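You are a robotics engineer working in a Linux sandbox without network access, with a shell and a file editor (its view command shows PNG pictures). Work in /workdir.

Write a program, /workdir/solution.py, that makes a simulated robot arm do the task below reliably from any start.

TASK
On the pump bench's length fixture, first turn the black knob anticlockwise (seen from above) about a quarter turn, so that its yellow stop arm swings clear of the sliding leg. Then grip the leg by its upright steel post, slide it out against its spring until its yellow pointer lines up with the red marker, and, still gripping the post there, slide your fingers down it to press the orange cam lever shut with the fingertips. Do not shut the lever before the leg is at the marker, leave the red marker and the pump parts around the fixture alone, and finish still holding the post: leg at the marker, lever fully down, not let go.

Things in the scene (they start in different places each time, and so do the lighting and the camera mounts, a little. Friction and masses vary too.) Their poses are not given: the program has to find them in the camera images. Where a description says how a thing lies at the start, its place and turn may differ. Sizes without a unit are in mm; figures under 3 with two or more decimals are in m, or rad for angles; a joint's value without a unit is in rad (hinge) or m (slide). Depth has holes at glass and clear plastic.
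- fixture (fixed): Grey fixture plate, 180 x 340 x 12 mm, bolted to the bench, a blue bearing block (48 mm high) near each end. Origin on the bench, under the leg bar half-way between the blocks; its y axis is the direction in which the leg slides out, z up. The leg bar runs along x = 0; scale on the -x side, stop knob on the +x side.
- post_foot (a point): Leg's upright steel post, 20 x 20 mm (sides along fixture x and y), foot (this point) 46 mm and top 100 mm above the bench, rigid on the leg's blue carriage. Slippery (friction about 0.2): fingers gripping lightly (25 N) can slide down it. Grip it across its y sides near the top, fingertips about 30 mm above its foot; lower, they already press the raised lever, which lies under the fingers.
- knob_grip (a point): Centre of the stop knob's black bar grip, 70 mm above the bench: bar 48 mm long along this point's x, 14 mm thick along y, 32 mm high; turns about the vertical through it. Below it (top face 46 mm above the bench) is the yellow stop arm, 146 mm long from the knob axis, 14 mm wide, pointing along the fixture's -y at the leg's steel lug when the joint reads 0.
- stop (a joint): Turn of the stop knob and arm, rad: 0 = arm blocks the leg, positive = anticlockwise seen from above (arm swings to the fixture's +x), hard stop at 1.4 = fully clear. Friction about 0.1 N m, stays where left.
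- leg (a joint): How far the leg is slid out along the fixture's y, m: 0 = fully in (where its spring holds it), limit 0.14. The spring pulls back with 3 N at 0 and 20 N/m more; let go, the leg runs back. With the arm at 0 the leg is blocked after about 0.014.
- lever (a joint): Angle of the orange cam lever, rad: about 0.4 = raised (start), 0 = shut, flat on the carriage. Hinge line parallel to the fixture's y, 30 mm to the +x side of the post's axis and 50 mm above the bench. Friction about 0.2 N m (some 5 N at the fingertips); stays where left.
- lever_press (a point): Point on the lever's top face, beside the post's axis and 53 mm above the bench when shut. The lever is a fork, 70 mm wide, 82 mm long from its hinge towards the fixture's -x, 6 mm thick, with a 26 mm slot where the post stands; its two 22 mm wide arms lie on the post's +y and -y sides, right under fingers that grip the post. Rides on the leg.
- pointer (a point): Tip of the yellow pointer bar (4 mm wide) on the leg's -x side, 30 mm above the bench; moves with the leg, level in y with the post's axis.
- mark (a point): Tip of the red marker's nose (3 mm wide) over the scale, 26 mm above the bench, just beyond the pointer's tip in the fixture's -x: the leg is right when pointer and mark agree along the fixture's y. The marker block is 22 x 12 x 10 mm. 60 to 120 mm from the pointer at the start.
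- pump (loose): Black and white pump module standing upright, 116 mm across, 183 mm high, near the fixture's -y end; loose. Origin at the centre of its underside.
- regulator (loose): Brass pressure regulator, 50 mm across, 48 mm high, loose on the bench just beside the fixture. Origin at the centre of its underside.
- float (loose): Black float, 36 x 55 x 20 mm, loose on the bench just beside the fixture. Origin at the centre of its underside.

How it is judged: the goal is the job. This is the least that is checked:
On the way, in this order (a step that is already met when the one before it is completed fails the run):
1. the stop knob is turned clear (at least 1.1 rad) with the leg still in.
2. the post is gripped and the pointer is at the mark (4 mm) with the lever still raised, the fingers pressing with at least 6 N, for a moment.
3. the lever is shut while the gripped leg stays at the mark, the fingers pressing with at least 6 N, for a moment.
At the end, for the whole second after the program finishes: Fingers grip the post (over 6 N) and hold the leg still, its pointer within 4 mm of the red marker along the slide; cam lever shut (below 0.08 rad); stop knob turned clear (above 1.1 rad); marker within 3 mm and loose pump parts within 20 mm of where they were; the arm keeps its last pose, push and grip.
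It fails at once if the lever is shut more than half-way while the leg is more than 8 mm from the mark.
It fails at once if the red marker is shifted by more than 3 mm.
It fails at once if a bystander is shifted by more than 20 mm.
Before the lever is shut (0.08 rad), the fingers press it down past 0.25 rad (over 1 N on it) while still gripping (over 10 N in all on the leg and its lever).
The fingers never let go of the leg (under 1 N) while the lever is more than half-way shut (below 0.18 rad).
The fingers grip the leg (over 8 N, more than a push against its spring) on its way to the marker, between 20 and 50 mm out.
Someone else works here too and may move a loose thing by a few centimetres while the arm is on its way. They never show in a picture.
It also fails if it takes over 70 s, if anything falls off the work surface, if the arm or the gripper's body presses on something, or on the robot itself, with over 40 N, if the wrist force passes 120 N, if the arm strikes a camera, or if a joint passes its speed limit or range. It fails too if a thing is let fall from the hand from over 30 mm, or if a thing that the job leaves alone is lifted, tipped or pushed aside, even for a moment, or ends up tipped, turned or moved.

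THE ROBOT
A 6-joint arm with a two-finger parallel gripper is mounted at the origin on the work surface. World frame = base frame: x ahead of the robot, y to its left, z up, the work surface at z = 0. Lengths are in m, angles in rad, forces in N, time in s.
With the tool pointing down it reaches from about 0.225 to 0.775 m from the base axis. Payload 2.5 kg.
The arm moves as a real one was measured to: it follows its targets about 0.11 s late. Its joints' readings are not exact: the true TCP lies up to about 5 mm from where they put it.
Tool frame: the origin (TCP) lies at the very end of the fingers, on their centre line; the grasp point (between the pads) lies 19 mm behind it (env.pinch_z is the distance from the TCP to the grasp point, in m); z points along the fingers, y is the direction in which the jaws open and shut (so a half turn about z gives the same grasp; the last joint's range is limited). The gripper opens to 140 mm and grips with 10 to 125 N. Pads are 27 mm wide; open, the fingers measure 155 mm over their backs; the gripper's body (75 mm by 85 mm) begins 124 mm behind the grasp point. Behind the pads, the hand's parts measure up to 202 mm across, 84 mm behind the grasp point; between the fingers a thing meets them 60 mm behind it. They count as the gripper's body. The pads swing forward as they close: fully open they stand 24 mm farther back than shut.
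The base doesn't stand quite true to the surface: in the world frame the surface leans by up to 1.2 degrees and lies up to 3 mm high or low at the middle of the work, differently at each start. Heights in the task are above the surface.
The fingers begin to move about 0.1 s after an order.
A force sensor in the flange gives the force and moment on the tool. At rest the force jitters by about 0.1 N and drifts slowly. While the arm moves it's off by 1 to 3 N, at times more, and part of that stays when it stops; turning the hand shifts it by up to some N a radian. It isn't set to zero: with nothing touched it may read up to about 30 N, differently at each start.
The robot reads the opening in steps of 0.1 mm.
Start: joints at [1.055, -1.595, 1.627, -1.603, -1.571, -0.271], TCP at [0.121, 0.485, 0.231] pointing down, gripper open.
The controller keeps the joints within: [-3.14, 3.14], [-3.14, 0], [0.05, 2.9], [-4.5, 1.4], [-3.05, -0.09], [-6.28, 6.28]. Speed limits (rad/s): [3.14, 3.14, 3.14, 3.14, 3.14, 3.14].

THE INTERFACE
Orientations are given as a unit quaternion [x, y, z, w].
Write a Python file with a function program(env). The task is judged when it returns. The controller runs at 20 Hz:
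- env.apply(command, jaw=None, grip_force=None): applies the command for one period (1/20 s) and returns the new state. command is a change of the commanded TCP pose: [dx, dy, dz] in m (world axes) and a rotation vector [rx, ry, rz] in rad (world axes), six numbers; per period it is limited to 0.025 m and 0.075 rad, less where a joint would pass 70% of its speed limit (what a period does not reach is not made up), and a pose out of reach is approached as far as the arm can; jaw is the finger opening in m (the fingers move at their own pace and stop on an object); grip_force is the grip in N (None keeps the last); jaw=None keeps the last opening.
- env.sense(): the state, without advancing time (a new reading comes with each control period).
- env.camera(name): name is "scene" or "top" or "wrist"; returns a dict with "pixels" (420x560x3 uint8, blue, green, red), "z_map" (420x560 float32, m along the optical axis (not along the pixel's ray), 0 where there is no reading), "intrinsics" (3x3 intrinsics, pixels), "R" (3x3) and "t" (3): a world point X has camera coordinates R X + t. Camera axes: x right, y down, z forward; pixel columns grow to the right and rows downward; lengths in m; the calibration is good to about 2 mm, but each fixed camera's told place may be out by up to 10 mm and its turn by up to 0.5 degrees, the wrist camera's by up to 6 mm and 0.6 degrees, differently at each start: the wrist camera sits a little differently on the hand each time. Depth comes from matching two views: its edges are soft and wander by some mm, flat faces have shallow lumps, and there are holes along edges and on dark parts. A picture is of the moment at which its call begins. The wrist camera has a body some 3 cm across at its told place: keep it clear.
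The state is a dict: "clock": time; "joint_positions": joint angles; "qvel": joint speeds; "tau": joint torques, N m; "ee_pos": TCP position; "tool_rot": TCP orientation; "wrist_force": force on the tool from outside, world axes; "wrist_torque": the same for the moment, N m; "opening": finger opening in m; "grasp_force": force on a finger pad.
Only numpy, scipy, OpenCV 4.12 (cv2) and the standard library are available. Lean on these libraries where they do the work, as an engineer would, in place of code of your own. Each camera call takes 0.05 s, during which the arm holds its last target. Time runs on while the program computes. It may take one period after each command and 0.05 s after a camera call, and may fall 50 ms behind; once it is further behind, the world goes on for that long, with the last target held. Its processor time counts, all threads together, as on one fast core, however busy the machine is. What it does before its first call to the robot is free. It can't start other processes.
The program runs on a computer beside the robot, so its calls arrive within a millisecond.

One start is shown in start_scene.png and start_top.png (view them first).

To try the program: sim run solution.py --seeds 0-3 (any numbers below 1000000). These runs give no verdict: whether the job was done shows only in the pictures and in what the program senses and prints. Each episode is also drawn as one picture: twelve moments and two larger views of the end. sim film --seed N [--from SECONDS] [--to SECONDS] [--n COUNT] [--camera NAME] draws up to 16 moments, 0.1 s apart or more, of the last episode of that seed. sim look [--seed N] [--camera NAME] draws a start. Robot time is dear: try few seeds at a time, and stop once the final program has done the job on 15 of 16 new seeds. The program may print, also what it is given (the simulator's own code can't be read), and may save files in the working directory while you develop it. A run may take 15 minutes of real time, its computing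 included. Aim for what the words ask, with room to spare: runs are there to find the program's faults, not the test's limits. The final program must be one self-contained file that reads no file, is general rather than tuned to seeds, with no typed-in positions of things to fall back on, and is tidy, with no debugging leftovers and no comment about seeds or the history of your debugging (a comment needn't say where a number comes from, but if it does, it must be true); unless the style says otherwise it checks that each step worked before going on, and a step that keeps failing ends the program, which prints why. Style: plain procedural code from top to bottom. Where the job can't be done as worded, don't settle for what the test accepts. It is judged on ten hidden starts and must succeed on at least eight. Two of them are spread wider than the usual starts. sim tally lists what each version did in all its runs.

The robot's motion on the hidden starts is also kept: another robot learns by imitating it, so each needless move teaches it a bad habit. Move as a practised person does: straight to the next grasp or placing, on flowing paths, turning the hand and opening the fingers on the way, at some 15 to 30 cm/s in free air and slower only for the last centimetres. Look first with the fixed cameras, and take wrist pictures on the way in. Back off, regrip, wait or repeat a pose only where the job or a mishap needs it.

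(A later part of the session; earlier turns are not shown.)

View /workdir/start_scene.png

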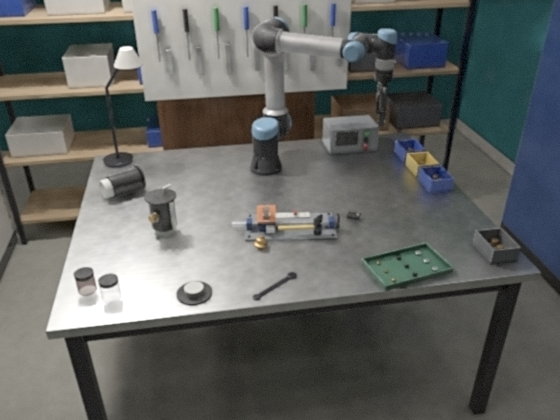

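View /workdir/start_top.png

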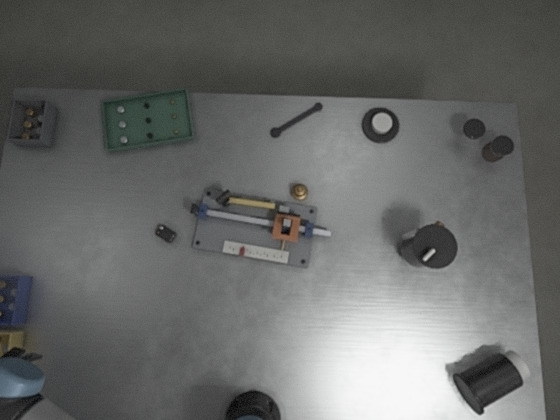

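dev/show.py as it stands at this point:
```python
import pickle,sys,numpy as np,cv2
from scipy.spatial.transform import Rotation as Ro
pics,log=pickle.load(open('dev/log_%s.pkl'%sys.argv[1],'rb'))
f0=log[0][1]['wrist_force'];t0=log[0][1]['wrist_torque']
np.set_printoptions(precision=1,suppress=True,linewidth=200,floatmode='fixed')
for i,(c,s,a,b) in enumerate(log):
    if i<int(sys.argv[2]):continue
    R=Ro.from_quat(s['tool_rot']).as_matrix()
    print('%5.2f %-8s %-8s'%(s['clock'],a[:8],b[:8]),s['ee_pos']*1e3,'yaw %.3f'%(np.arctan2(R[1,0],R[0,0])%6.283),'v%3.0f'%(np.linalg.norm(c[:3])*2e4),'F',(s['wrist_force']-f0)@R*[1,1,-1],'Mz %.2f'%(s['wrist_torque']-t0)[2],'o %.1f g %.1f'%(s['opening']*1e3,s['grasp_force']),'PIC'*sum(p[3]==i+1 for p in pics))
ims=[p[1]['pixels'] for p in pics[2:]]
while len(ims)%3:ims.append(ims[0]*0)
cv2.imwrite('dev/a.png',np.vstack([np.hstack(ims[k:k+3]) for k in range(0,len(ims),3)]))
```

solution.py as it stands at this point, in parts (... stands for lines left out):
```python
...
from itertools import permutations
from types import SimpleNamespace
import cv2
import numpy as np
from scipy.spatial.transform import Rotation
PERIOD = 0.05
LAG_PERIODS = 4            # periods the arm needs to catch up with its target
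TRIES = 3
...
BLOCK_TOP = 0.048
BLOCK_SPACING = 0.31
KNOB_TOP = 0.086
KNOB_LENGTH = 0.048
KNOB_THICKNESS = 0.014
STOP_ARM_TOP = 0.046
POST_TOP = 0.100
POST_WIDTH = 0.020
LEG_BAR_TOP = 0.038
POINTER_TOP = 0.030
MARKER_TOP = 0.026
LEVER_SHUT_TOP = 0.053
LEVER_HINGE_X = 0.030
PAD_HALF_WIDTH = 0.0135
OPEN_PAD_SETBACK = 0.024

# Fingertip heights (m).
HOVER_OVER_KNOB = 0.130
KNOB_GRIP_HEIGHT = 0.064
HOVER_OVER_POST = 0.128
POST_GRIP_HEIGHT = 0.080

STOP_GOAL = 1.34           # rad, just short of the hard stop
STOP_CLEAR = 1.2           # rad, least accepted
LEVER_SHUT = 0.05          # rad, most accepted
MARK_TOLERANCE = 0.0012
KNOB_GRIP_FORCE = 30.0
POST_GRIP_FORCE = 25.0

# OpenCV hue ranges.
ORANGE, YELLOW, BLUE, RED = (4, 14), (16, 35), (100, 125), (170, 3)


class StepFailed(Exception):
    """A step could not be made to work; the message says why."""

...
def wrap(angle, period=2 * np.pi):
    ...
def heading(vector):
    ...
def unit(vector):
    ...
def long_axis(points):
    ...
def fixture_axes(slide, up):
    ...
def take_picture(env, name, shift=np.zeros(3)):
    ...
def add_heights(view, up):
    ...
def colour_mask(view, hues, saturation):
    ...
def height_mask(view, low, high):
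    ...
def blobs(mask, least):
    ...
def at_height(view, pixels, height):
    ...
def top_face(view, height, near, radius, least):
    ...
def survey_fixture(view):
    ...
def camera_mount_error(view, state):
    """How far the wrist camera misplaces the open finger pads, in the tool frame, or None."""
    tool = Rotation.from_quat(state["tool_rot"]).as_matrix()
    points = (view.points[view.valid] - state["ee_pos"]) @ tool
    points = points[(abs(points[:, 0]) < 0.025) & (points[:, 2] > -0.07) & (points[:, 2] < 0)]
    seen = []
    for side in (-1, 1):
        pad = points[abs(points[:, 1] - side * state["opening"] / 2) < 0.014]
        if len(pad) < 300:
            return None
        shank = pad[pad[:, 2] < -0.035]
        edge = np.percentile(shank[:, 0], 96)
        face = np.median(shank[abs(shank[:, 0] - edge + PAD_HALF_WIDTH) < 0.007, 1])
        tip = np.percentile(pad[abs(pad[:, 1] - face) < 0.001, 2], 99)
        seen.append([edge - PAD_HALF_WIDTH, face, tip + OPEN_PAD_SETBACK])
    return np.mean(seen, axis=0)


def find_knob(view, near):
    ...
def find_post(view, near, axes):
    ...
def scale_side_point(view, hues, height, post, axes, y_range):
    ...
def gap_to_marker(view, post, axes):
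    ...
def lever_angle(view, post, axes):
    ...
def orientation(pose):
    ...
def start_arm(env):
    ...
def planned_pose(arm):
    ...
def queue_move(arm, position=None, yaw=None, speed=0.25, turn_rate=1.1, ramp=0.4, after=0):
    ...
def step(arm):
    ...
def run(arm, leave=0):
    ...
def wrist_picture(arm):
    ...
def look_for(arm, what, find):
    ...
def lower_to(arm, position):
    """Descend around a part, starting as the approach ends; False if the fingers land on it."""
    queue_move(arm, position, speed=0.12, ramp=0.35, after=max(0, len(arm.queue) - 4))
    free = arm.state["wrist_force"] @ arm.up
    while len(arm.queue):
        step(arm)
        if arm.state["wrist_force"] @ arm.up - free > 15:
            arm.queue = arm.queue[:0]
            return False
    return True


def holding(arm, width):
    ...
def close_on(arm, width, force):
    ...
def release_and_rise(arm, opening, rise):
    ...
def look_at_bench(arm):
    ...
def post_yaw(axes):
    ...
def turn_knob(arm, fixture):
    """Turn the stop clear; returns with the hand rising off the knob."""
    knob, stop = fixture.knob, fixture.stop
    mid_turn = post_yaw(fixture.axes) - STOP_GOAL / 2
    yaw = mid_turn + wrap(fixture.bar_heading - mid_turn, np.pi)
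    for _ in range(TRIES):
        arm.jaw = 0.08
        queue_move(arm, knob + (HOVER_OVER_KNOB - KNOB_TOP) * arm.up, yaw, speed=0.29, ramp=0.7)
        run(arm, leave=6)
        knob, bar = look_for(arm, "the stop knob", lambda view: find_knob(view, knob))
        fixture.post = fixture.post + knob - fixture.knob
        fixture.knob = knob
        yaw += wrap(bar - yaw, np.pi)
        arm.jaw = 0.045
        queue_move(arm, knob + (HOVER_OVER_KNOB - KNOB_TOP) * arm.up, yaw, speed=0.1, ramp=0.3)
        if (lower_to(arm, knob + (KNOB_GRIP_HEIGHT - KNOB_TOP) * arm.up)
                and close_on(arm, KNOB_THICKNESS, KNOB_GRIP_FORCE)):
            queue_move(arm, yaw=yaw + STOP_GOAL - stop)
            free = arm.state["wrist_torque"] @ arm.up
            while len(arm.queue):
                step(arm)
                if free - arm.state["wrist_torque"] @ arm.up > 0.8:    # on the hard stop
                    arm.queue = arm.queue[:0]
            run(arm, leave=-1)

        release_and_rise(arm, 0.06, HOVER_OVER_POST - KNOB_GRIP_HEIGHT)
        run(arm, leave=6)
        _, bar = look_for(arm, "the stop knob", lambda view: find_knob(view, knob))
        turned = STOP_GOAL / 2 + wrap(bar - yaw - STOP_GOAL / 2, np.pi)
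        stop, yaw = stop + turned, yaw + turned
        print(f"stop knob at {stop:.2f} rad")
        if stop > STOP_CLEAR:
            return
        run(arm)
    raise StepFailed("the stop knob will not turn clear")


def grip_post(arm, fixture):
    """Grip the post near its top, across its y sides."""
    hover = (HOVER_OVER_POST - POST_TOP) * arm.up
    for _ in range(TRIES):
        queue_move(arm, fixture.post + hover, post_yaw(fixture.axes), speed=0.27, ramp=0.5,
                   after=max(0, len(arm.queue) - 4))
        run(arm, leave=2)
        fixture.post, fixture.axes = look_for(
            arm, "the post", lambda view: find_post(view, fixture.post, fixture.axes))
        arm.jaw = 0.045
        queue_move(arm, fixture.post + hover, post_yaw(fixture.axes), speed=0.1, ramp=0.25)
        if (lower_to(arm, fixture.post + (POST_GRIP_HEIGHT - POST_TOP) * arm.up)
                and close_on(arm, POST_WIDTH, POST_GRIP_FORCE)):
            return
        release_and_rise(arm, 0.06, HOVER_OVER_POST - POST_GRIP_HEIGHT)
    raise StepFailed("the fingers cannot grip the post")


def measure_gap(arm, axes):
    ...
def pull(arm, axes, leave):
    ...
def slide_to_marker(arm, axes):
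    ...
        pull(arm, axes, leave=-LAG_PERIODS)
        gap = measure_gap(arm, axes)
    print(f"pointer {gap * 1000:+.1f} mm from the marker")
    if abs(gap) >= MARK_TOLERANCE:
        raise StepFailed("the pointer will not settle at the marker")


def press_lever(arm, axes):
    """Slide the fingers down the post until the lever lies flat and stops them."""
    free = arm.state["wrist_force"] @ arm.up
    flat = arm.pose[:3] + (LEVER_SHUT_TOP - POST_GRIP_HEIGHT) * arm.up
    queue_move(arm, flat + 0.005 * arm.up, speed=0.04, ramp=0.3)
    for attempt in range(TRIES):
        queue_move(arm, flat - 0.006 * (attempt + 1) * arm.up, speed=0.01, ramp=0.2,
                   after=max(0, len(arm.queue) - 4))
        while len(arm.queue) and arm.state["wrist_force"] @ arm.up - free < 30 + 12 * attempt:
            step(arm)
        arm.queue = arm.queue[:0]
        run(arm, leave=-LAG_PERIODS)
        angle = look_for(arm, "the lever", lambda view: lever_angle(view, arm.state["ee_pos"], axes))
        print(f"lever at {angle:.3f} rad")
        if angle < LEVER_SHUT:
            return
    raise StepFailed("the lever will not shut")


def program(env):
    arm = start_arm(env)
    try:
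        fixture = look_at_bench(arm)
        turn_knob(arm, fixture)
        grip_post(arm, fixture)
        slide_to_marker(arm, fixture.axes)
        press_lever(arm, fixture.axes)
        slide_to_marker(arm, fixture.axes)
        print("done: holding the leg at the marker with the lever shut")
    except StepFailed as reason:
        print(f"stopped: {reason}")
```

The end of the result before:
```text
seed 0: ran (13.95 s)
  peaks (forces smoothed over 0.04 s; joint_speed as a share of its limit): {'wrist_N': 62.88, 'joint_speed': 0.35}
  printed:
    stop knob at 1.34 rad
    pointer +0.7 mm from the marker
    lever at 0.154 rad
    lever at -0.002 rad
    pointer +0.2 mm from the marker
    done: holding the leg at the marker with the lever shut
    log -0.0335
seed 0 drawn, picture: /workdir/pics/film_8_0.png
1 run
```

```bash
cd /workdir; python3 dev/show.py -0.0335 40
```

View /workdir/dev/a.png

View /workdir/pics/film_8_0.png

```text
 2.15 turn_kno run      [490.8 205.2 166.5] yaw 1.966 v288 F [ 2.5 -3.6 -0.8] Mz -0.00 o 80.0 g 0.0 
 2.20 turn_kno run      [502.2 196.6 164.5] yaw 1.986 v288 F [ 1.8 -5.0  0.1] Mz 0.00 o 80.0 g 0.0 
 2.25 turn_kno run      [513.6 187.9 162.5] yaw 2.006 v288 F [ 1.0 -3.0  1.1] Mz 0.01 o 80.0 g 0.0 
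 2.30 turn_kno run      [524.9 179.3 160.5] yaw 2.025 v288 F [ 2.8 -2.9  0.8] Mz 0.01 o 80.0 g 0.0 
 2.35 turn_kno run      [536.3 170.7 158.5] yaw 2.045 v288 F [ 1.0 -3.3 -0.7] Mz 0.03 o 80.0 g 0.0 
 2.40 turn_kno run      [547.7 162.1 156.5] yaw 2.065 v288 F [ 1.4 -3.4 -1.1] Mz 0.03 o 80.0 g 0.0 
 2.45 turn_kno run      [559.0 153.5 154.6] yaw 2.085 v288 F [ 2.7 -3.2 -0.5] Mz 0.00 o 80.0 g 0.0 
 2.50 turn_kno run      [570.4 144.8 152.6] yaw 2.104 v288 F [ 1.7 -4.3 -0.6] Mz 0.04 o 80.0 g 0.0 
 2.55 turn_kno run      [581.7 136.2 150.6] yaw 2.124 v288 F [ 1.5 -3.8 -0.2] Mz 0.02 o 80.0 g 0.0 
 2.60 turn_kno run      [593.1 127.6 148.6] yaw 2.144 v286 F [ 1.0 -4.9 -0.3] Mz 0.01 o 80.0 g 0.0 
 2.65 turn_kno run      [604.5 119.0 146.6] yaw 2.163 v280 F [ 1.3 -3.4 -0.1] Mz 0.03 o 80.0 g 0.0 
 2.70 turn_kno run      [615.7 110.5 144.7] yaw 2.183 v267 F [ 2.6 -3.3 -1.5] Mz 0.04 o 80.0 g 0.0 
 2.75 turn_kno run      [626.6 102.2 142.7] yaw 2.201 v246 F [ 2.1 -2.6 -1.4] Mz 0.05 o 80.0 g 0.0 
 2.80 turn_kno run      [636.9  94.3 140.8] yaw 2.219 v217 F [ 0.4 -3.0 -1.6] Mz 0.05 o 80.0 g 0.0 
 2.85 turn_kno run      [646.4  87.1 139.1] yaw 2.235 v182 F [-0.1 -4.4  0.6] Mz 0.03 o 80.0 g 0.0 
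 2.90 turn_kno run      [654.7  80.6 137.6] yaw 2.250 v144 F [-0.1 -3.7  0.3] Mz 0.04 o 80.0 g 0.0 PIC
 3.00 turn_kno lower_to [665.7  72.0 135.4] yaw 2.268 v104 F [ 0.7 -5.2 -0.2] Mz 0.03 o 80.0 g 0.0 
 3.05 turn_kno lower_to [668.9  69.7 134.8] yaw 2.274 v 63 F [ 1.2 -3.8  0.4] Mz 0.05 o 80.0 g 0.0 
 3.10 turn_kno lower_to [671.7  67.4 134.2] yaw 2.276 v 36 F [ 1.6 -2.7  0.3] Mz 0.03 o 70.1 g 0.0 
 3.15 turn_kno lower_to [673.5  65.6 133.1] yaw 2.272 v 45 F [ 0.7 -3.7 -0.7] Mz 0.04 o 57.7 g 0.0 
 3.20 turn_kno lower_to [673.7  64.6 131.4] yaw 2.260 v 52 F [ 1.1 -4.4  0.2] Mz 0.05 o 46.3 g 0.0 
 3.25 turn_kno lower_to [672.9  64.1 129.7] yaw 2.245 v 50 F [ 1.0 -3.8  1.0] Mz 0.03 o 45.0 g 0.0 
 3.30 turn_kno lower_to [671.7  64.1 127.8] yaw 2.229 v 54 F [ 1.5 -4.1 -0.1] Mz 0.03 o 45.0 g 0.0 
 3.35 turn_kno lower_to [670.7  64.2 125.6] yaw 2.218 v 71 F [ 1.2 -4.8  1.1] Mz 0.01 o 45.0 g 0.0 
 3.40 turn_kno lower_to [670.1  64.4 122.8] yaw 2.211 v 92 F [ 1.8 -4.6  1.2] Mz 0.03 o 45.0 g 0.0 
 3.45 turn_kno lower_to [669.9  64.5 119.2] yaw 2.208 v106 F [ 2.0 -4.3  1.6] Mz 0.02 o 45.0 g 0.0 
 3.50 turn_kno lower_to [669.7  64.6 114.7] yaw 2.207 v110 F [ 2.0 -3.1  0.1] Mz 0.03 o 45.0 g 0.0 
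 3.55 turn_kno lower_to [669.7  64.6 109.6] yaw 2.206 v110 F [ 0.9 -4.0 -0.3] Mz 0.02 o 45.0 g 0.0 
 3.60 turn_kno lower_to [669.6  64.7 104.2] yaw 2.206 v110 F [ 1.9 -4.5 -0.9] Mz 0.02 o 45.0 g 0.0 
 3.65 turn_kno lower_to [669.6  64.8  98.7] yaw 2.206 v110 F [ 2.0 -4.2 -0.3] Mz 0.04 o 45.0 g 0.0 
 3.70 turn_kno lower_to [669.6  64.8  93.3] yaw 2.206 v110 F [ 1.4 -4.0  0.4] Mz 0.04 o 45.0 g 0.0 
 3.75 turn_kno lower_to [669.5  64.9  87.7] yaw 2.206 v110 F [ 1.7 -3.7 -0.6] Mz 0.03 o 45.0 g 0.0 
 3.80 turn_kno lower_to [669.5  64.9  82.3] yaw 2.206 v106 F [ 0.9 -3.9  0.8] Mz 0.02 o 45.0 g 0.0 
 3.85 turn_kno lower_to [669.4  65.0  76.8] yaw 2.206 v 92 F [ 1.1 -3.8  0.6] Mz 0.04 o 45.0 g 0.0 
 3.90 turn_kno lower_to [669.4  65.1  71.7] yaw 2.206 v 69 F [ 0.9 -4.0 -1.0] Mz 0.05 o 45.0 g 0.0 
 3.95 turn_kno lower_to [669.3  65.1  67.4] yaw 2.206 v 41 F [ 2.0 -3.8 -0.7] Mz 0.04 o 45.0 g 0.0 
 4.00 turn_kno lower_to [669.2  65.2  64.0] yaw 2.206 v 18 F [ 2.8 -4.1 -0.5] Mz 0.03 o 45.0 g 0.0 
 4.05 turn_kno lower_to [669.3  65.2  62.0] yaw 2.206 v  4 F [ 1.8 -3.6 -0.5] Mz 0.02 o 45.0 g 0.0 
 4.10 turn_kno close_on [669.2  65.2  60.9] yaw 2.206 v  0 F [ 1.6 -3.9 -0.2] Mz 0.02 o 45.0 g 0.0 
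 4.15 turn_kno close_on [669.3  65.2  60.4] yaw 2.206 v  0 F [ 2.1 -3.7  0.2] Mz 0.03 o 45.0 g 0.0 
 4.20 turn_kno close_on [669.3  65.2  60.3] yaw 2.206 v  0 F [ 1.8 -3.5  0.4] Mz 0.04 o 35.1 g 0.0 
 4.25 turn_kno close_on [669.3  65.2  60.3] yaw 2.206 v  0 F [ 1.8 -3.4  0.3] Mz 0.04 o 22.7 g 0.0 
 4.30 turn_kno close_on [670.2  65.9  60.6] yaw 2.206 v  0 F [-0.3  9.0 -7.0] Mz -0.01 o 12.6 g 31.9 
 4.35 turn_kno close_on [670.3  65.9  60.6] yaw 2.206 v  0 F [-0.0  6.5 -2.4] Mz -0.03 o 12.6 g 32.6 
 4.40 turn_kno step     [670.2  65.9  60.6] yaw 2.206 v  0 F [ 0.5  6.3 -2.5] Mz -0.03 o 12.6 g 32.5 
 4.45 turn_kno step     [670.2  65.9  60.6] yaw 2.207 v  0 F [ 0.3  6.6 -2.8] Mz -0.07 o 12.6 g 32.5 
 4.50 turn_kno step     [670.3  65.9  60.6] yaw 2.211 v  0 F [-0.1  6.5 -2.4] Mz -0.08 o 12.6 g 32.6 
 4.55 turn_kno step     [670.2  65.9  60.6] yaw 2.220 v  0 F [ 0.3  6.6 -2.1] Mz -0.08 o 12.6 g 32.6 
 4.60 turn_kno step     [670.2  65.9  60.6] yaw 2.238 v  0 F [ 0.2  5.8 -1.8] Mz -0.07 o 12.6 g 32.6 
 4.65 turn_kno step     [670.1  65.8  60.6] yaw 2.266 v  0 F [-0.1  4.7 -1.8] Mz -0.09 o 12.6 g 32.7 
 4.70 turn_kno step     [670.1  65.8  60.6] yaw 2.305 v  0 F [ 0.1  2.9 -0.4] Mz -0.07 o 12.6 g 32.7 
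 4.75 turn_kno step     [670.0  65.7  60.6] yaw 2.351 v  0 F [-0.5  1.2  0.1] Mz -0.07 o 12.6 g 32.8 
 4.80 turn_kno step     [670.0  65.6  60.6] yaw 2.402 v  0 F [ 0.5  0.6 -0.7] Mz -0.06 o 12.6 g 32.8 
 4.85 turn_kno step     [669.9  65.5  60.6] yaw 2.455 v  0 F [-0.3 -0.9 -0.1] Mz -0.05 o 12.6 g 32.9 
 4.90 turn_kno step     [669.8  65.4  60.6] yaw 2.509 v  0 F [ 0.3 -1.4  1.0] Mz -0.05 o 12.6 g 32.9 
 4.95 turn_kno step     [669.8  65.3  60.6] yaw 2.563 v  0 F [ 1.0 -2.2  0.9] Mz -0.04 o 12.6 g 33.0 
 5.00 turn_kno step     [669.7  65.2  60.6] yaw 2.618 v  0 F [ 1.0 -4.0  1.5] Mz -0.05 o 12.6 g 33.0 
 5.05 turn_kno step     [669.7  65.1  60.6] yaw 2.673 v  0 F [ 1.8 -5.2  1.8] Mz -0.03 o 12.6 g 33.1 
 5.10 turn_kno step     [669.6  65.0  60.6] yaw 2.728 v  0 F [ 3.6 -6.2  1.1] Mz -0.06 o 12.6 g 33.1 
 5.15 turn_kno step     [669.6  64.9  60.6] yaw 2.782 v  0 F [ 4.6 -8.0  1.3] Mz -0.03 o 12.6 g 33.1 
 5.20 turn_kno step     [669.5  64.8  60.6] yaw 2.837 v  0 F [ 3.4 -8.6  1.6] Mz -0.02 o 12.6 g 33.1 
 5.25 turn_kno step     [669.5  64.7  60.6] yaw 2.892 v  0 F [  3.9 -10.5   2.7] Mz -0.01 o 12.6 g 33.1 
 5.30 turn_kno step     [669.5  64.5  60.6] yaw 2.947 v  0 F [ 3.8 -9.1  1.8] Mz -0.02 o 12.6 g 33.2 
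 5.35 turn_kno step     [669.5  64.4  60.6] yaw 3.002 v  0 F [ 5.2 -9.6  3.8] Mz -0.02 o 12.6 g 33.2 
 5.40 turn_kno step     [669.4  64.3  60.5] yaw 3.056 v  0 F [  6.6 -10.2   1.3] Mz -0.02 o 12.6 g 33.2 
 5.45 turn_kno step     [669.4  64.2  60.5] yaw 3.111 v  0 F [  7.0 -11.6   3.1] Mz -0.02 o 12.6 g 33.2 
 5.50 turn_kno step     [669.5  64.0  60.5] yaw 3.166 v  0 F [  8.1 -12.6   2.1] Mz -0.02 o 12.6 g 33.2 
 5.55 turn_kno step     [669.5  63.9  60.6] yaw 3.220 v  0 F [  7.8 -12.1   3.8] Mz -0.00 o 12.6 g 33.2 
 5.60 turn_kno step     [669.5  63.8  60.5] yaw 3.275 v  0 F [  9.1 -12.9   2.6] Mz -0.02 o 12.6 g 33.2 
 5.65 turn_kno step     [669.5  63.6  60.5] yaw 3.329 v  0 F [  9.9 -13.5   2.7] Mz -0.01 o 12.6 g 33.2 
 5.70 turn_kno step     [669.5  63.6  60.6] yaw 3.380 v  0 F [  9.9 -14.5   1.9] Mz 0.01 o 12.6 g 33.1 
 5.75 turn_kno step     [669.6  63.4  60.6] yaw 3.426 v  0 F [ 10.0 -14.9   2.0] Mz 0.01 o 12.6 g 33.1 
 5.80 turn_kno step     [669.6  63.3  60.6] yaw 3.463 v  0 F [ 10.5 -14.5   1.3] Mz 0.02 o 12.6 g 33.1 
 5.85 turn_kno step     [669.6  63.2  60.5] yaw 3.489 v  0 F [ 10.7 -14.8   0.9] Mz 0.01 o 12.6 g 33.1 
 5.90 turn_kno step     [669.6  63.2  60.5] yaw 3.505 v  0 F [ 11.3 -15.5   1.7] Mz 0.01 o 12.6 g 33.1 
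 5.95 turn_kno run      [669.6  63.2  60.6] yaw 3.514 v  0 F [ 10.8 -15.5   1.2] Mz 0.04 o 12.6 g 33.1 
 6.00 turn_kno release_ [669.6  63.2  60.6] yaw 3.518 v  0 F [ 10.6 -15.1   1.5] Mz 0.02 o 12.6 g 33.1 
 6.05 turn_kno release_ [669.6  63.2  60.6] yaw 3.520 v  0 F [ 11.5 -15.0   1.3] Mz 0.04 o 12.6 g 33.1 
 6.10 turn_kno release_ [669.5  64.4  60.4] yaw 3.521 v  0 F [ 6.4 -2.7 -0.2] Mz 0.18 o 22.6 g 0.0 
 6.15 turn_kno run      [669.4  65.0  60.3] yaw 3.522 v 10 F [ 6.9 -4.1 -0.6] Mz 0.17 o 35.0 g 0.0 
 6.20 turn_kno run      [669.3  65.2  60.5] yaw 3.522 v 42 F [ 7.0 -4.1 -0.6] Mz 0.19 o 47.5 g 0.0 
 6.25 turn_kno run      [669.3  65.2  61.5] yaw 3.522 v 91 F [ 7.6 -4.1 -1.3] Mz 0.17 o 58.7 g 0.0 
 6.30 turn_kno run      [669.1  65.2  64.0] yaw 3.522 v141 F [ 8.1 -4.3 -1.6] Mz 0.16 o 59.9 g 0.0 
 6.35 turn_kno run      [669.1  65.1  68.7] yaw 3.522 v173 F [ 7.5 -4.2 -0.9] Mz 0.17 o 60.0 g 0.0 
 6.40 turn_kno run      [669.2  65.0  75.5] yaw 3.522 v183 F [ 7.7 -4.2 -1.9] Mz 0.15 o 60.0 g 0.0 PIC
 6.50 grip_pos run      [669.8  64.8  89.4] yaw 3.522 v183 F [ 8.2 -4.0 -0.3] Mz 0.16 o 60.0 g 0.0 
 6.55 grip_pos run      [669.5  64.8  94.8] yaw 3.522 v173 F [ 8.9 -4.5 -2.1] Mz 0.16 o 60.0 g 0.0 
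 6.60 grip_pos run      [669.4  64.7 102.0] yaw 3.522 v141 F [ 8.0 -4.8 -0.8] Mz 0.17 o 60.0 g 0.0 
 6.65 grip_pos run      [669.6  64.5 109.7] yaw 3.522 v 93 F [ 6.4 -4.7 -0.2] Mz 0.16 o 60.0 g 0.0 
 6.70 grip_pos run      [669.5  64.0 116.2] yaw 3.520 v 61 F [ 5.3 -4.3  1.3] Mz 0.17 o 60.0 g 0.0 
 6.75 grip_pos run      [669.0  62.9 120.6] yaw 3.516 v 84 F [ 6.6 -3.6  1.2] Mz 0.17 o 60.0 g 0.0 
 6.80 grip_pos run      [667.7  60.6 122.9] yaw 3.507 v130 F [ 6.9 -3.2  0.2] Mz 0.16 o 60.0 g 0.0 
 6.85 grip_pos run      [665.4  56.7 123.8] yaw 3.491 v176 F [ 4.8 -3.6  1.1] Mz 0.17 o 60.0 g 0.0 
 6.90 grip_pos run      [662.1  51.0 124.0] yaw 3.468 v216 F [ 6.8 -3.3  2.6] Mz 0.16 o 60.0 g 0.0 
 6.95 grip_pos run      [657.7  43.3 124.0] yaw 3.438 v243 F [ 6.7 -3.3  0.8] Mz 0.15 o 60.0 g 0.0 
 7.00 grip_pos run      [652.6  34.1 123.9] yaw 3.402 v256 F [ 6.0 -3.3  0.2] Mz 0.16 o 60.0 g 0.0 
 7.05 grip_pos run      [646.8  23.8 123.9] yaw 3.361 v260 F [ 6.4 -4.9  1.1] Mz 0.17 o 60.0 g 0.0 
 7.10 grip_pos run      [640.7  12.9 123.8] yaw 3.318 v260 F [ 5.6 -3.5  1.1] Mz 0.17 o 60.0 g 0.0 
 7.15 grip_pos run      [634.5   1.7 123.6] yaw 3.274 v260 F [ 5.2 -3.7  1.8] Mz 0.14 o 60.0 g 0.0 
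 7.20 grip_pos run      [628.1  -9.6 123.6] yaw 3.230 v260 F [ 6.3 -4.0  0.2] Mz 0.13 o 60.0 g 0.0 
 7.25 grip_pos run      [621.8 -21.0 123.5] yaw 3.185 v260 F [ 6.4 -4.2 -1.7] Mz 0.15 o 60.0 g 0.0 
 7.30 grip_pos run      [615.4 -32.3 123.3] yaw 3.140 v260 F [ 5.5 -5.0 -0.7] Mz 0.12 o 60.0 g 0.0 
 7.35 grip_pos run      [609.0 -43.6 123.2] yaw 3.095 v256 F [ 3.8 -4.5  1.3] Mz 0.13 o 60.0 g 0.0 
 7.40 grip_pos run      [602.7 -54.9 123.1] yaw 3.051 v243 F [ 5.6 -4.4  1.7] Mz 0.13 o 60.0 g 0.0 
 7.45 grip_pos run      [596.5 -65.9 122.9] yaw 3.007 v216 F [ 5.7 -3.7 -0.2] Mz 0.12 o 60.0 g 0.0 
 7.50 grip_pos run      [590.7 -76.1 122.8] yaw 2.967 v176 F [ 5.2 -5.0  0.5] Mz 0.12 o 60.0 g 0.0 
 7.55 grip_pos run      [585.6 -85.1 122.8] yaw 2.931 v130 F [ 4.2 -4.8 -0.3] Mz 0.12 o 60.0 g 0.0 
 7.60 grip_pos run      [581.4 -92.5 122.7] yaw 2.902 v 84 F [ 4.6 -5.5 -0.8] Mz 0.12 o 60.0 g 0.0 
 7.65 grip_pos run      [578.2 -98.1 122.6] yaw 2.880 v 45 F [ 5.1 -6.6 -0.2] Mz 0.11 o 60.0 g 0.0 PIC
 7.75 grip_pos lower_to [ 575.1 -103.8  122.6] yaw 2.858 v 19 F [ 4.8 -4.8 -0.3] Mz 0.07 o 60.0 g 0.0 
 7.80 grip_pos lower_to [ 574.4 -104.8  122.5] yaw 2.854 v  9 F [ 4.0 -4.0 -0.2] Mz 0.11 o 60.0 g 0.0 
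 7.85 grip_pos lower_to [ 574.1 -105.5  122.5] yaw 2.852 v 15 F [ 3.9 -4.6  0.0] Mz 0.11 o 50.1 g 0.0 
 7.90 grip_pos lower_to [ 573.9 -105.9  122.2] yaw 2.853 v 38 F [ 4.3 -4.1  0.5] Mz 0.10 o 45.2 g 0.0 
 7.95 grip_pos lower_to [ 573.8 -106.3  121.2] yaw 2.854 v 66 F [ 4.3 -4.5  0.8] Mz 0.10 o 45.0 g 0.0 
 8.00 grip_pos lower_to [ 573.8 -106.4  119.1] yaw 2.855 v 89 F [ 4.8 -5.0  1.1] Mz 0.09 o 45.0 g 0.0 
 8.05 grip_pos lower_to [ 573.8 -106.5  115.9] yaw 2.856 v103 F [ 4.3 -4.0  0.2] Mz 0.11 o 45.0 g 0.0 
 8.10 grip_pos lower_to [ 573.8 -106.5  111.6] yaw 2.856 v107 F [ 4.1 -4.2  1.2] Mz 0.08 o 45.0 g 0.0 
 8.15 grip_pos lower_to [ 573.7 -106.4  106.7] yaw 2.856 v107 F [ 5.0 -5.6  0.5] Mz 0.10 o 45.0 g 0.0 
 8.20 grip_pos lower_to [ 573.7 -106.3  101.5] yaw 2.856 v107 F [ 5.0 -4.9  0.7] Mz 0.11 o 45.0 g 0.0 
 8.25 grip_pos lower_to [ 573.6 -106.3   96.2] yaw 2.856 v103 F [ 4.1 -5.9  0.6] Mz 0.11 o 45.0 g 0.0 
 8.30 grip_pos lower_to [ 573.6 -106.2   91.0] yaw 2.856 v 89 F [ 3.7 -5.1  0.2] Mz 0.10 o 45.0 g 0.0 
 8.35 grip_pos lower_to [ 573.5 -106.1   86.0] yaw 2.856 v 67 F [ 4.7 -6.4  0.7] Mz 0.11 o 45.0 g 0.0 
 8.40 grip_pos lower_to [ 573.4 -106.0   81.8] yaw 2.856 v 40 F [ 4.6 -5.2  0.2] Mz 0.11 o 45.0 g 0.0 
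 8.45 grip_pos lower_to [ 573.3 -106.0   78.6] yaw 2.856 v 17 F [ 4.8 -4.9  0.2] Mz 0.10 o 45.0 g 0.0 
 8.50 grip_pos lower_to [ 573.4 -106.0   76.7] yaw 2.856 v  4 F [ 3.8 -4.4 -0.3] Mz 0.09 o 45.0 g 0.0 
 8.55 grip_pos close_on [ 573.4 -105.9   75.5] yaw 2.857 v  0 F [ 4.4 -4.8 -0.4] Mz 0.10 o 45.0 g 0.0 
 8.60 grip_pos close_on [ 573.4 -105.9   75.1] yaw 2.857 v  0 F [ 4.1 -4.9  0.0] Mz 0.11 o 45.0 g 0.0 
 8.65 grip_pos close_on [ 573.4 -106.0   75.0] yaw 2.856 v  0 F [ 4.0 -5.2 -0.1] Mz 0.10 o 35.1 g 0.0 
 8.70 grip_pos close_on [ 573.5 -106.0   74.9] yaw 2.856 v  0 F [ 4.1 -4.8  0.1] Mz 0.10 o 22.7 g 0.0 
 8.75 grip_pos close_on [ 573.7 -105.1   75.1] yaw 2.857 v  0 F [4.8 1.2 2.8] Mz 0.09 o 18.8 g 26.4 
 8.80 grip_pos close_on [ 573.7 -105.1   75.1] yaw 2.857 v  0 F [4.6 1.1 2.3] Mz 0.07 o 18.8 g 26.3 PIC
 8.90 slide_to pull     [ 573.8 -105.2   75.1] yaw 2.857 v  2 F [5.0 1.0 2.0] Mz 0.09 o 18.8 g 26.3 
 8.95 slide_to pull     [ 573.7 -105.1   75.1] yaw 2.857 v  8 F [5.1 0.6 2.2] Mz 0.09 o 18.8 g 26.3 
 9.00 slide_to pull     [ 573.8 -105.0   75.1] yaw 2.857 v 20 F [ 4.9 -1.4  2.2] Mz 0.08 o 18.8 g 26.3 
 9.05 slide_to pull     [ 573.8 -104.8   75.1] yaw 2.857 v 38 F [ 5.2 -6.3  1.7] Mz 0.10 o 18.8 g 26.3 
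 9.10 slide_to pull     [ 574.0 -104.3   75.1] yaw 2.856 v 60 F [ 5.9 -9.4  1.9] Mz 0.15 o 18.8 g 26.4 
 9.15 slide_to pull     [ 574.6 -102.5   75.1] yaw 2.856 v 81 F [ 5.4 -9.2  2.7] Mz 0.14 o 18.8 g 26.5 
 9.20 slide_to pull     [575.4 -99.7  75.1] yaw 2.856 v 99 F [  5.5 -10.3   2.7] Mz 0.16 o 18.8 g 26.5 
 9.25 slide_to pull     [576.5 -95.9  75.2] yaw 2.856 v111 F [ 6.1 -9.8  3.6] Mz 0.17 o 18.8 g 26.6 
 9.30 slide_to pull     [577.9 -91.3  75.2] yaw 2.856 v118 F [  6.1 -10.1   3.1] Mz 0.15 o 18.8 g 26.6 
 9.35 slide_to pull     [579.4 -86.2  75.2] yaw 2.856 v119 F [ 5.3 -9.4  3.5] Mz 0.15 o 18.8 g 26.6 
 9.40 slide_to pull     [581.1 -80.7  75.3] yaw 2.856 v119 F [  7.4 -10.3   5.2] Mz 0.10 o 18.8 g 26.7 
 9.45 slide_to pull     [582.7 -75.1  75.3] yaw 2.856 v119 F [ 6.7 -9.6  5.6] Mz 0.12 o 18.8 g 26.7 
 9.50 slide_to pull     [584.4 -69.4  75.4] yaw 2.856 v119 F [ 7.4 -9.7  5.3] Mz 0.12 o 18.8 g 26.8 
 9.55 slide_to pull     [586.1 -63.7  75.4] yaw 2.856 v119 F [ 6.9 -9.9  5.6] Mz 0.12 o 18.8 g 26.8 
 9.60 slide_to pull     [587.8 -58.0  75.5] yaw 2.856 v119 F [  5.7 -10.6   7.9] Mz 0.13 o 18.8 g 26.9 
 9.65 slide_to pull     [589.5 -52.3  75.5] yaw 2.856 v119 F [  6.2 -11.4   7.4] Mz 0.12 o 18.8 g 26.9 
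 9.70 slide_to pull     [591.2 -46.6  75.6] yaw 2.856 v119 F [  6.8 -10.2   7.0] Mz 0.13 o 18.8 g 27.0 
 9.75 slide_to pull     [592.9 -40.9  75.6] yaw 2.856 v119 F [  7.2 -11.3   7.7] Mz 0.13 o 18.8 g 27.0 
 9.80 slide_to pull     [594.6 -35.2  75.7] yaw 2.856 v118 F [  7.2 -10.1   8.5] Mz 0.14 o 18.8 g 27.1 
 9.85 slide_to pull     [596.2 -29.5  75.7] yaw 2.856 v111 F [  7.1 -10.3   9.5] Mz 0.13 o 18.8 g 27.1 
 9.90 slide_to pull     [597.9 -24.0  75.8] yaw 2.856 v 99 F [  8.3 -10.2   8.8] Mz 0.13 o 18.8 g 27.1 
 9.95 slide_to pull     [599.4 -18.8  75.8] yaw 2.856 v 81 F [  7.5 -10.1   8.9] Mz 0.14 o 18.8 g 27.1 PIC
10.05 slide_to pull     [601.6 -11.5  75.9] yaw 2.857 v 63 F [ 7.4 -9.5  8.9] Mz 0.12 o 18.8 g 27.2 
10.10 slide_to pull     [602.3  -9.3  75.9] yaw 2.856 v 50 F [  6.6 -10.3  10.3] Mz 0.12 o 18.8 g 27.2 
10.15 slide_to pull     [603.0  -7.0  75.9] yaw 2.856 v 35 F [ 6.6 -9.4  9.4] Mz 0.15 o 18.8 g 27.2 
10.20 slide_to pull     [603.6  -4.9  76.0] yaw 2.856 v 19 F [  7.1 -10.2   9.3] Mz 0.13 o 18.8 g 27.2 
10.25 slide_to pull     [604.1  -3.3  76.0] yaw 2.856 v  5 F [  7.2 -10.3  10.0] Mz 0.13 o 18.8 g 27.2 
10.30 slide_to pull     [604.4  -2.3  76.0] yaw 2.856 v  0 F [  5.9 -10.7  10.0] Mz 0.13 o 18.8 g 27.2 
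10.35 slide_to pull     [604.5  -1.9  76.0] yaw 2.856 v  0 F [  6.1 -10.8   9.7] Mz 0.13 o 18.8 g 27.2 
10.40 slide_to pull     [604.6  -1.7  76.0] yaw 2.856 v  0 F [  6.5 -10.5  10.0] Mz 0.14 o 18.8 g 27.2 
10.45 slide_to pull     [604.6  -1.7  76.0] yaw 2.856 v  0 F [  6.4 -10.5   9.7] Mz 0.14 o 18.8 g 27.2 PIC
10.55 press_le step     [604.6  -1.7  76.0] yaw 2.856 v  2 F [  6.3 -10.3  10.0] Mz 0.15 o 18.8 g 27.2 
10.60 press_le step     [604.6  -1.7  76.0] yaw 2.856 v  8 F [  6.7 -10.3  12.0] Mz 0.14 o 18.8 g 27.3 
10.65 press_le step     [604.7  -1.7  75.9] yaw 2.856 v 18 F [  9.3 -10.5  17.1] Mz 0.16 o 18.8 g 27.8 
10.70 press_le step     [604.7  -1.7  75.7] yaw 2.856 v 28 F [ 11.4 -10.4  22.2] Mz 0.08 o 18.8 g 28.4 
10.75 press_le step     [604.9  -1.6  75.0] yaw 2.856 v 35 F [ 11.1 -10.7  23.3] Mz 0.10 o 18.8 g 28.9 
10.80 press_le step     [605.2  -1.7  74.0] yaw 2.856 v 37 F [  9.5 -10.9  24.2] Mz 0.10 o 18.8 g 29.8 
10.85 press_le step     [605.4  -1.8  72.5] yaw 2.856 v 37 F [  8.3 -10.5  25.1] Mz 0.10 o 18.9 g 30.9 
10.90 press_le step     [605.6  -1.8  71.0] yaw 2.856 v 37 F [  7.0 -10.0  27.8] Mz 0.11 o 18.9 g 32.9 
10.95 press_le step     [605.8  -1.9  69.5] yaw 2.856 v 37 F [  8.7 -10.1  32.9] Mz 0.09 o 18.9 g 36.1 
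11.00 press_le step     [606.0  -1.9  68.0] yaw 2.856 v 37 F [ 8.4 -9.9 33.6] Mz 0.10 o 18.9 g 37.6 
11.05 press_le step     [606.1  -1.9  66.3] yaw 2.856 v 37 F [ 8.1 -9.8 35.9] Mz 0.10 o 18.9 g 39.3 
11.10 press_le step     [606.2  -1.9  64.7] yaw 2.856 v 37 F [  8.7 -11.1  37.0] Mz 0.09 o 18.9 g 41.1 
11.15 press_le step     [606.3  -1.9  63.0] yaw 2.856 v 35 F [  9.6 -10.3  38.2] Mz 0.09 o 18.9 g 43.0 
11.20 press_le step     [606.4  -1.9  61.3] yaw 2.856 v 30 F [ 9.8 -9.9 39.8] Mz 0.09 o 18.9 g 44.9 
11.25 press_le run      [606.5  -1.9  59.8] yaw 2.856 v  0 F [  9.3 -10.2  41.4] Mz 0.08 o 18.9 g 46.8 
11.30 press_le run      [606.5  -1.9  58.9] yaw 2.856 v  0 F [  9.8 -10.6  42.4] Mz 0.08 o 18.9 g 47.9 
11.35 press_le run      [606.5  -1.9  58.5] yaw 2.856 v  0 F [ 10.3 -10.3  42.4] Mz 0.07 o 18.9 g 48.3 
11.40 press_le run      [606.6  -1.9  58.4] yaw 2.856 v  0 F [ 10.6 -10.5  43.1] Mz 0.09 o 18.9 g 48.5 PIC
11.50 press_le step     [606.6  -1.8  58.4] yaw 2.856 v  1 F [ 10.9 -10.1  42.7] Mz 0.07 o 18.9 g 48.5 
11.55 press_le step     [606.6  -1.9  58.4] yaw 2.856 v  5 F [10.9 -9.8 44.1] Mz 0.10 o 18.9 g 48.6 
11.60 press_le step     [606.6  -1.8  58.4] yaw 2.856 v  9 F [ 12.8 -10.4  46.9] Mz 0.07 o 18.9 g 48.9 
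11.65 press_le step     [606.6  -1.9  58.1] yaw 2.856 v 10 F [ 10.6 -10.1  43.6] Mz 0.08 o 18.9 g 49.0 
11.70 press_le step     [606.6  -1.8  57.7] yaw 2.856 v 10 F [ 10.5 -10.5  43.6] Mz 0.10 o 18.9 g 49.6 
11.75 press_le step     [606.7  -1.9  57.3] yaw 2.856 v 10 F [  9.9 -10.8  44.4] Mz 0.12 o 18.9 g 50.3 
11.80 press_le step     [606.7  -1.8  56.8] yaw 2.856 v 10 F [ 9.9 -9.9 45.0] Mz 0.12 o 18.9 g 50.9 
11.85 press_le step     [606.7  -1.8  56.3] yaw 2.856 v 10 F [ 10.3 -10.5  45.4] Mz 0.10 o 18.9 g 51.5 
11.90 press_le step     [606.7  -1.8  55.9] yaw 2.856 v 10 F [  9.7 -10.2  45.5] Mz 0.10 o 18.9 g 52.2 
11.95 press_le step     [606.8  -1.8  55.4] yaw 2.856 v 10 F [  9.5 -10.0  45.8] Mz 0.12 o 18.9 g 52.8 
12.00 press_le step     [606.8  -1.8  55.0] yaw 2.856 v 10 F [ 10.1 -10.2  46.6] Mz 0.10 o 18.9 g 53.5 
12.05 press_le step     [606.8  -1.8  54.5] yaw 2.856 v 10 F [ 10.7 -10.2  46.8] Mz 0.11 o 19.0 g 54.2 
12.10 press_le step     [606.8  -1.8  54.1] yaw 2.856 v 10 F [ 10.5 -10.4  47.5] Mz 0.10 o 19.0 g 54.8 
12.15 press_le step     [606.9  -1.8  53.6] yaw 2.856 v 10 F [ 10.1 -10.1  48.3] Mz 0.11 o 19.0 g 55.5 
12.20 press_le step     [606.9  -1.8  53.2] yaw 2.856 v 10 F [ 10.5 -10.1  49.2] Mz 0.10 o 19.0 g 56.3 
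12.25 press_le step     [606.9  -1.8  52.7] yaw 2.856 v 10 F [11.0 -9.6 49.6] Mz 0.08 o 19.0 g 57.0 
12.30 press_le step     [607.0  -1.8  52.3] yaw 2.856 v 10 F [11.8 -9.7 49.9] Mz 0.09 o 19.0 g 57.8 
12.35 press_le step     [607.0  -1.8  51.8] yaw 2.856 v 10 F [11.6 -9.7 52.1] Mz 0.10 o 19.0 g 59.4 
12.40 press_le run      [607.0  -1.8  51.6] yaw 2.856 v  0 F [16.0 -9.8 60.5] Mz 0.11 o 19.0 g 63.7 
12.45 press_le run      [607.1  -1.8  51.6] yaw 2.856 v  0 F [ 16.7 -10.0  62.0] Mz 0.08 o 19.0 g 64.5 
12.50 press_le run      [607.1  -1.8  51.6] yaw 2.856 v  0 F [16.3 -9.8 62.2] Mz 0.09 o 19.0 g 64.6 
12.55 press_le run      [607.1  -1.7  51.6] yaw 2.856 v  0 F [16.5 -9.9 62.1] Mz 0.07 o 19.0 g 64.6 PICPIC
```

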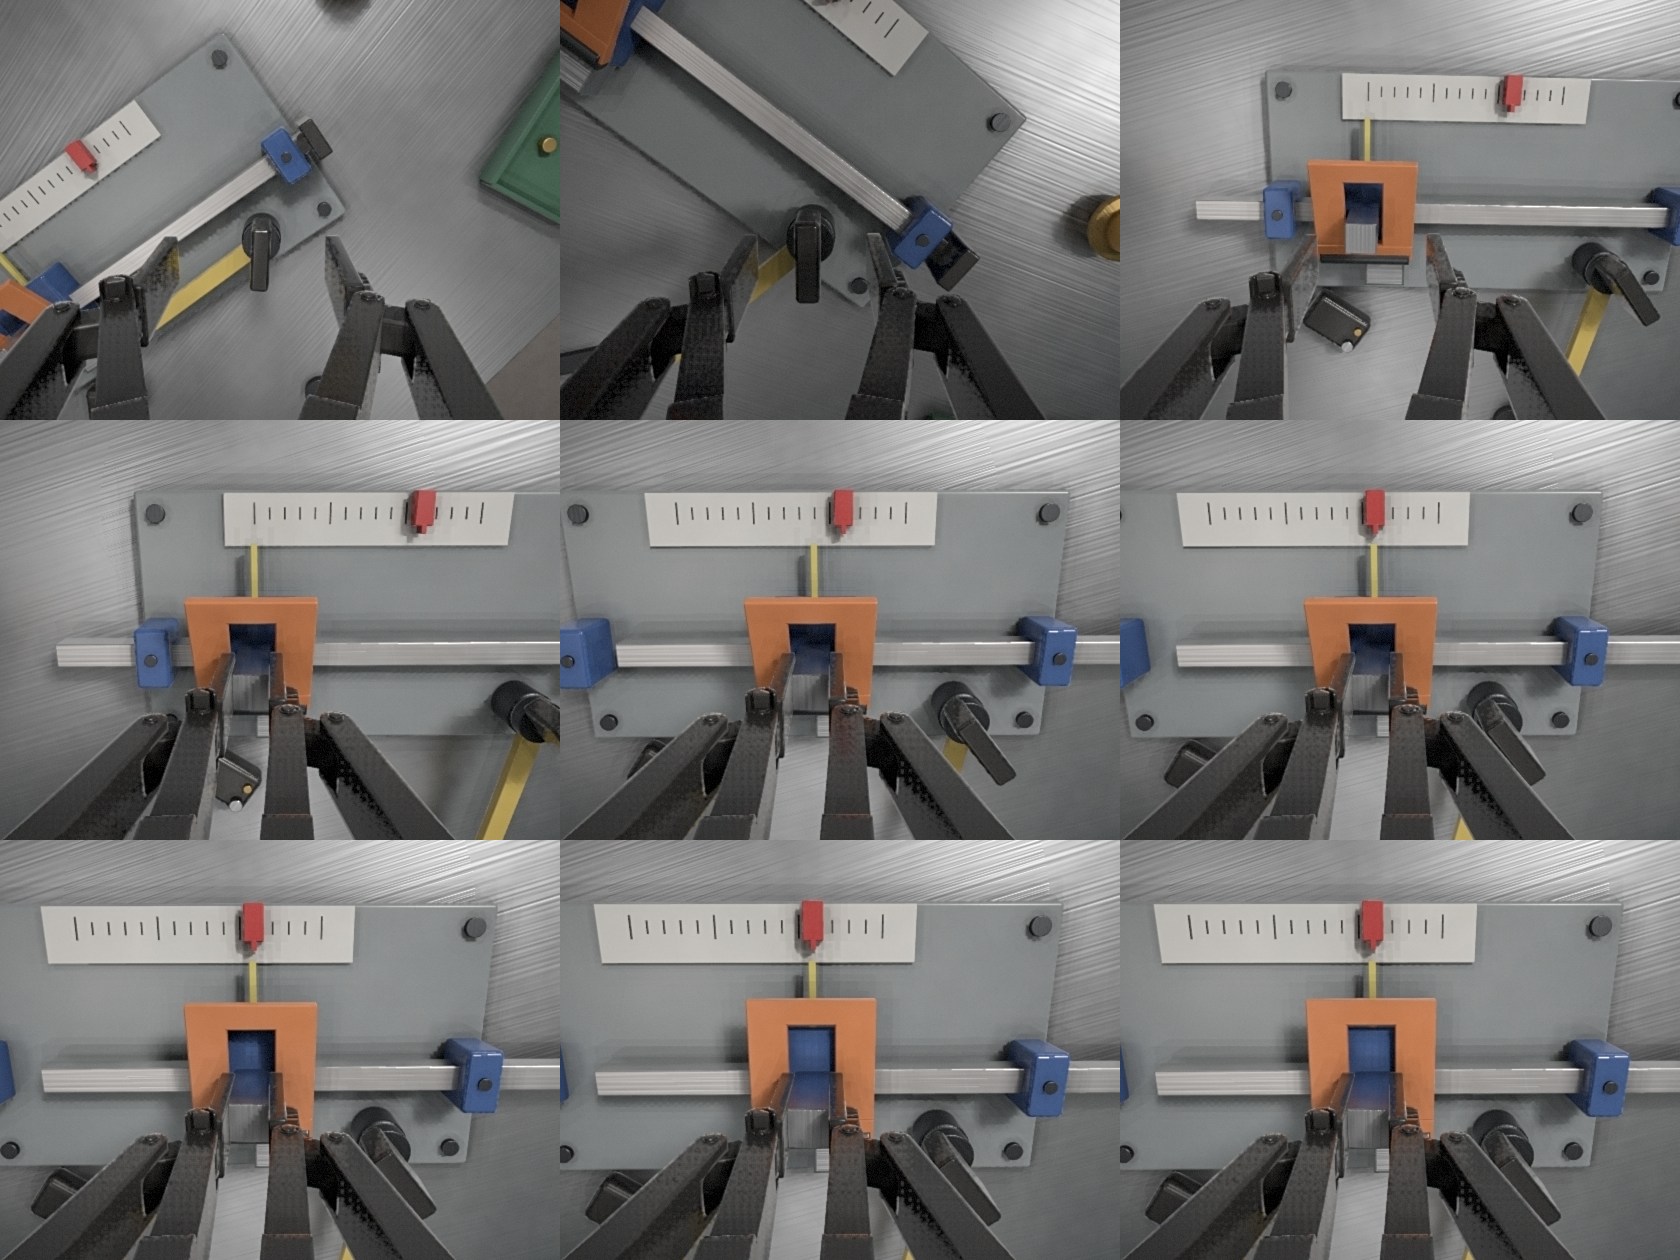

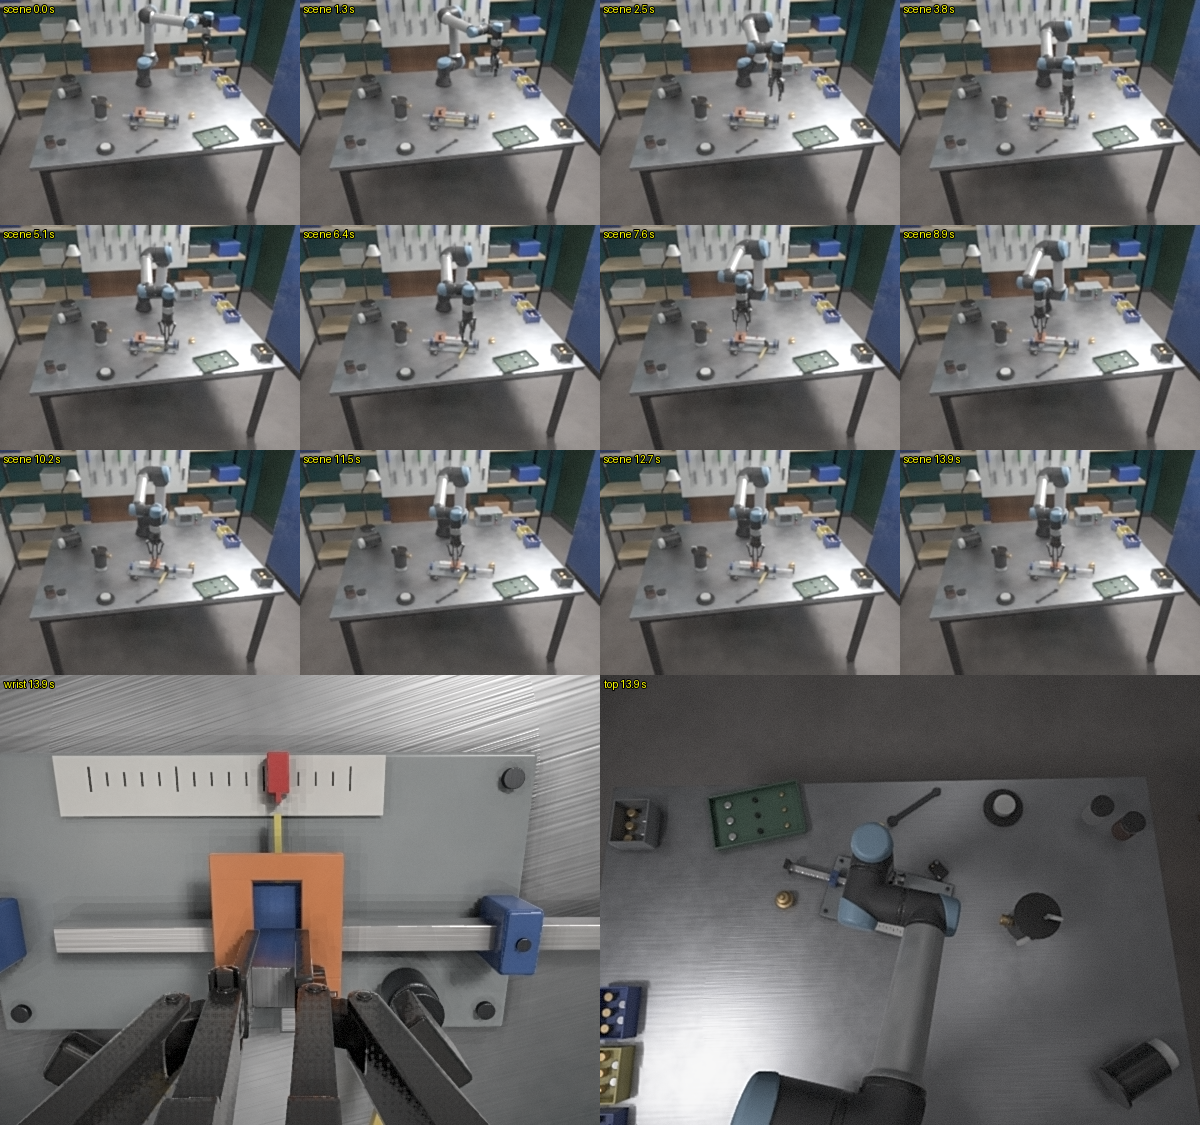

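```bash
cd /workdir; python3 - <<'E'
s=open('solution.py').read()
def r(a,b):
    global s
    assert s.count(a)==1,a
    s=s.replace(a,b)
r("OPEN_PAD_SETBACK = 0.024\n","OPEN_PAD_SETBACK = 0.024\nPAD_EDGE_LOSS = np.array([0.0015, 0.0, 0.0035])    # soft depth edges shorten a pad by this\n")
r("return np.mean(seen, axis=0)","return np.mean(seen, axis=0) + PAD_EDGE_LOSS")
r("POST_GRIP_FORCE = 25.0\n","POST_GRIP_FORCE = 25.0\nSLIDING_GRIP_FORCE = 15.0\n")
r("run(arm, leave=6)\n        knob, bar","run(arm, leave=8)\n        knob, bar")
r("speed=0.12, ramp=0.35, after=max(0, len(arm.queue) - 4))","speed=0.13, ramp=0.4, after=max(0, len(arm.queue) - 7))")
r("run(arm, leave=2)","run(arm, leave=4)")
r("release_and_rise(arm, 0.06, HOVER_OVER_POST - KNOB","release_and_rise(arm, 0.07, HOVER_OVER_POST - KNOB")
r("release_and_rise(arm, 0.06, HOVER_OVER_POST - POST","release_and_rise(arm, 0.07, HOVER_OVER_POST - POST")
a=s.index('def press_lever');b=s.index('def program')
s=s[:a]+'''def press_lever(arm, axes):
    """Slide the fingers down the post until the lever lies flat and stops them."""
    arm.grip = SLIDING_GRIP_FORCE
    free = arm.state["wrist_force"] @ arm.up
    flat = arm.pose[:3] + (LEVER_SHUT_TOP - POST_GRIP_HEIGHT) * arm.up
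    queue_move(arm, flat + 0.003 * arm.up, speed=0.04, ramp=0.3)
    for attempt in range(TRIES):
        queue_move(arm, flat - (0.007 + 0.003 * attempt) * arm.up, speed=0.01, ramp=0.2,
                   after=max(0, len(arm.queue) - 4))
        # Friction on the post builds up slowly; the lever's seat shows as a sudden rise.
        pushes = []
        while len(arm.queue):
            step(arm)
            pushes.append(arm.state["wrist_force"] @ arm.up - free)
            low = (arm.state["ee_pos"] - flat) @ arm.up < 0.005
            seated = low and len(pushes) > 6 and pushes[-1] - pushes[-3] > 6
            if seated or pushes[-1] > PUSH_LIMIT:
                arm.queue = arm.queue[:0]
        run(arm, leave=-2)
        angle = look_for(arm, "the lever",
                         lambda view: lever_angle(view, arm.state["ee_pos"], axes))
        print(f"lever at {angle:.3f} rad")
        if angle < LEVER_SHUT:
            return
    raise StepFailed("the lever will not shut")


'''+s[b:]
r("SLIDING_GRIP_FORCE = 15.0\n","SLIDING_GRIP_FORCE = 15.0\nPUSH_LIMIT = 75.0\n")
open('solution.py','w').write(s)
E
cat solution.py dev/tail.py > dev/logged.py; sim run dev/logged.py --seeds 1-2
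```

```text
seed 1: ran (13.3 s)
  peaks (forces smoothed over 0.04 s; joint_speed as a share of its limit): {'wrist_N': 71.7, 'joint_speed': 0.47}
  printed:
    stop knob at 1.32 rad
    pointer +0.9 mm from the marker
    lever at -0.002 rad
    pointer +0.0 mm from the marker
    done: holding the leg at the marker with the lever shut
    log -0.0065
seed 2: ran (13.3 s)
  peaks (forces smoothed over 0.04 s; joint_speed as a share of its limit): {'wrist_N': 71.37, 'joint_speed': 0.34}
  printed:
    stop knob at 1.35 rad
    pointer +0.8 mm from the marker
    lever at -0.003 rad
    pointer -0.2 mm from the marker
    done: holding the leg at the marker with the lever shut
    log 0.0127
seed 1 drawn, picture: /workdir/pics/film_10_1.png
seed 2 drawn, picture: /workdir/pics/film_10_2.png
2 run
```

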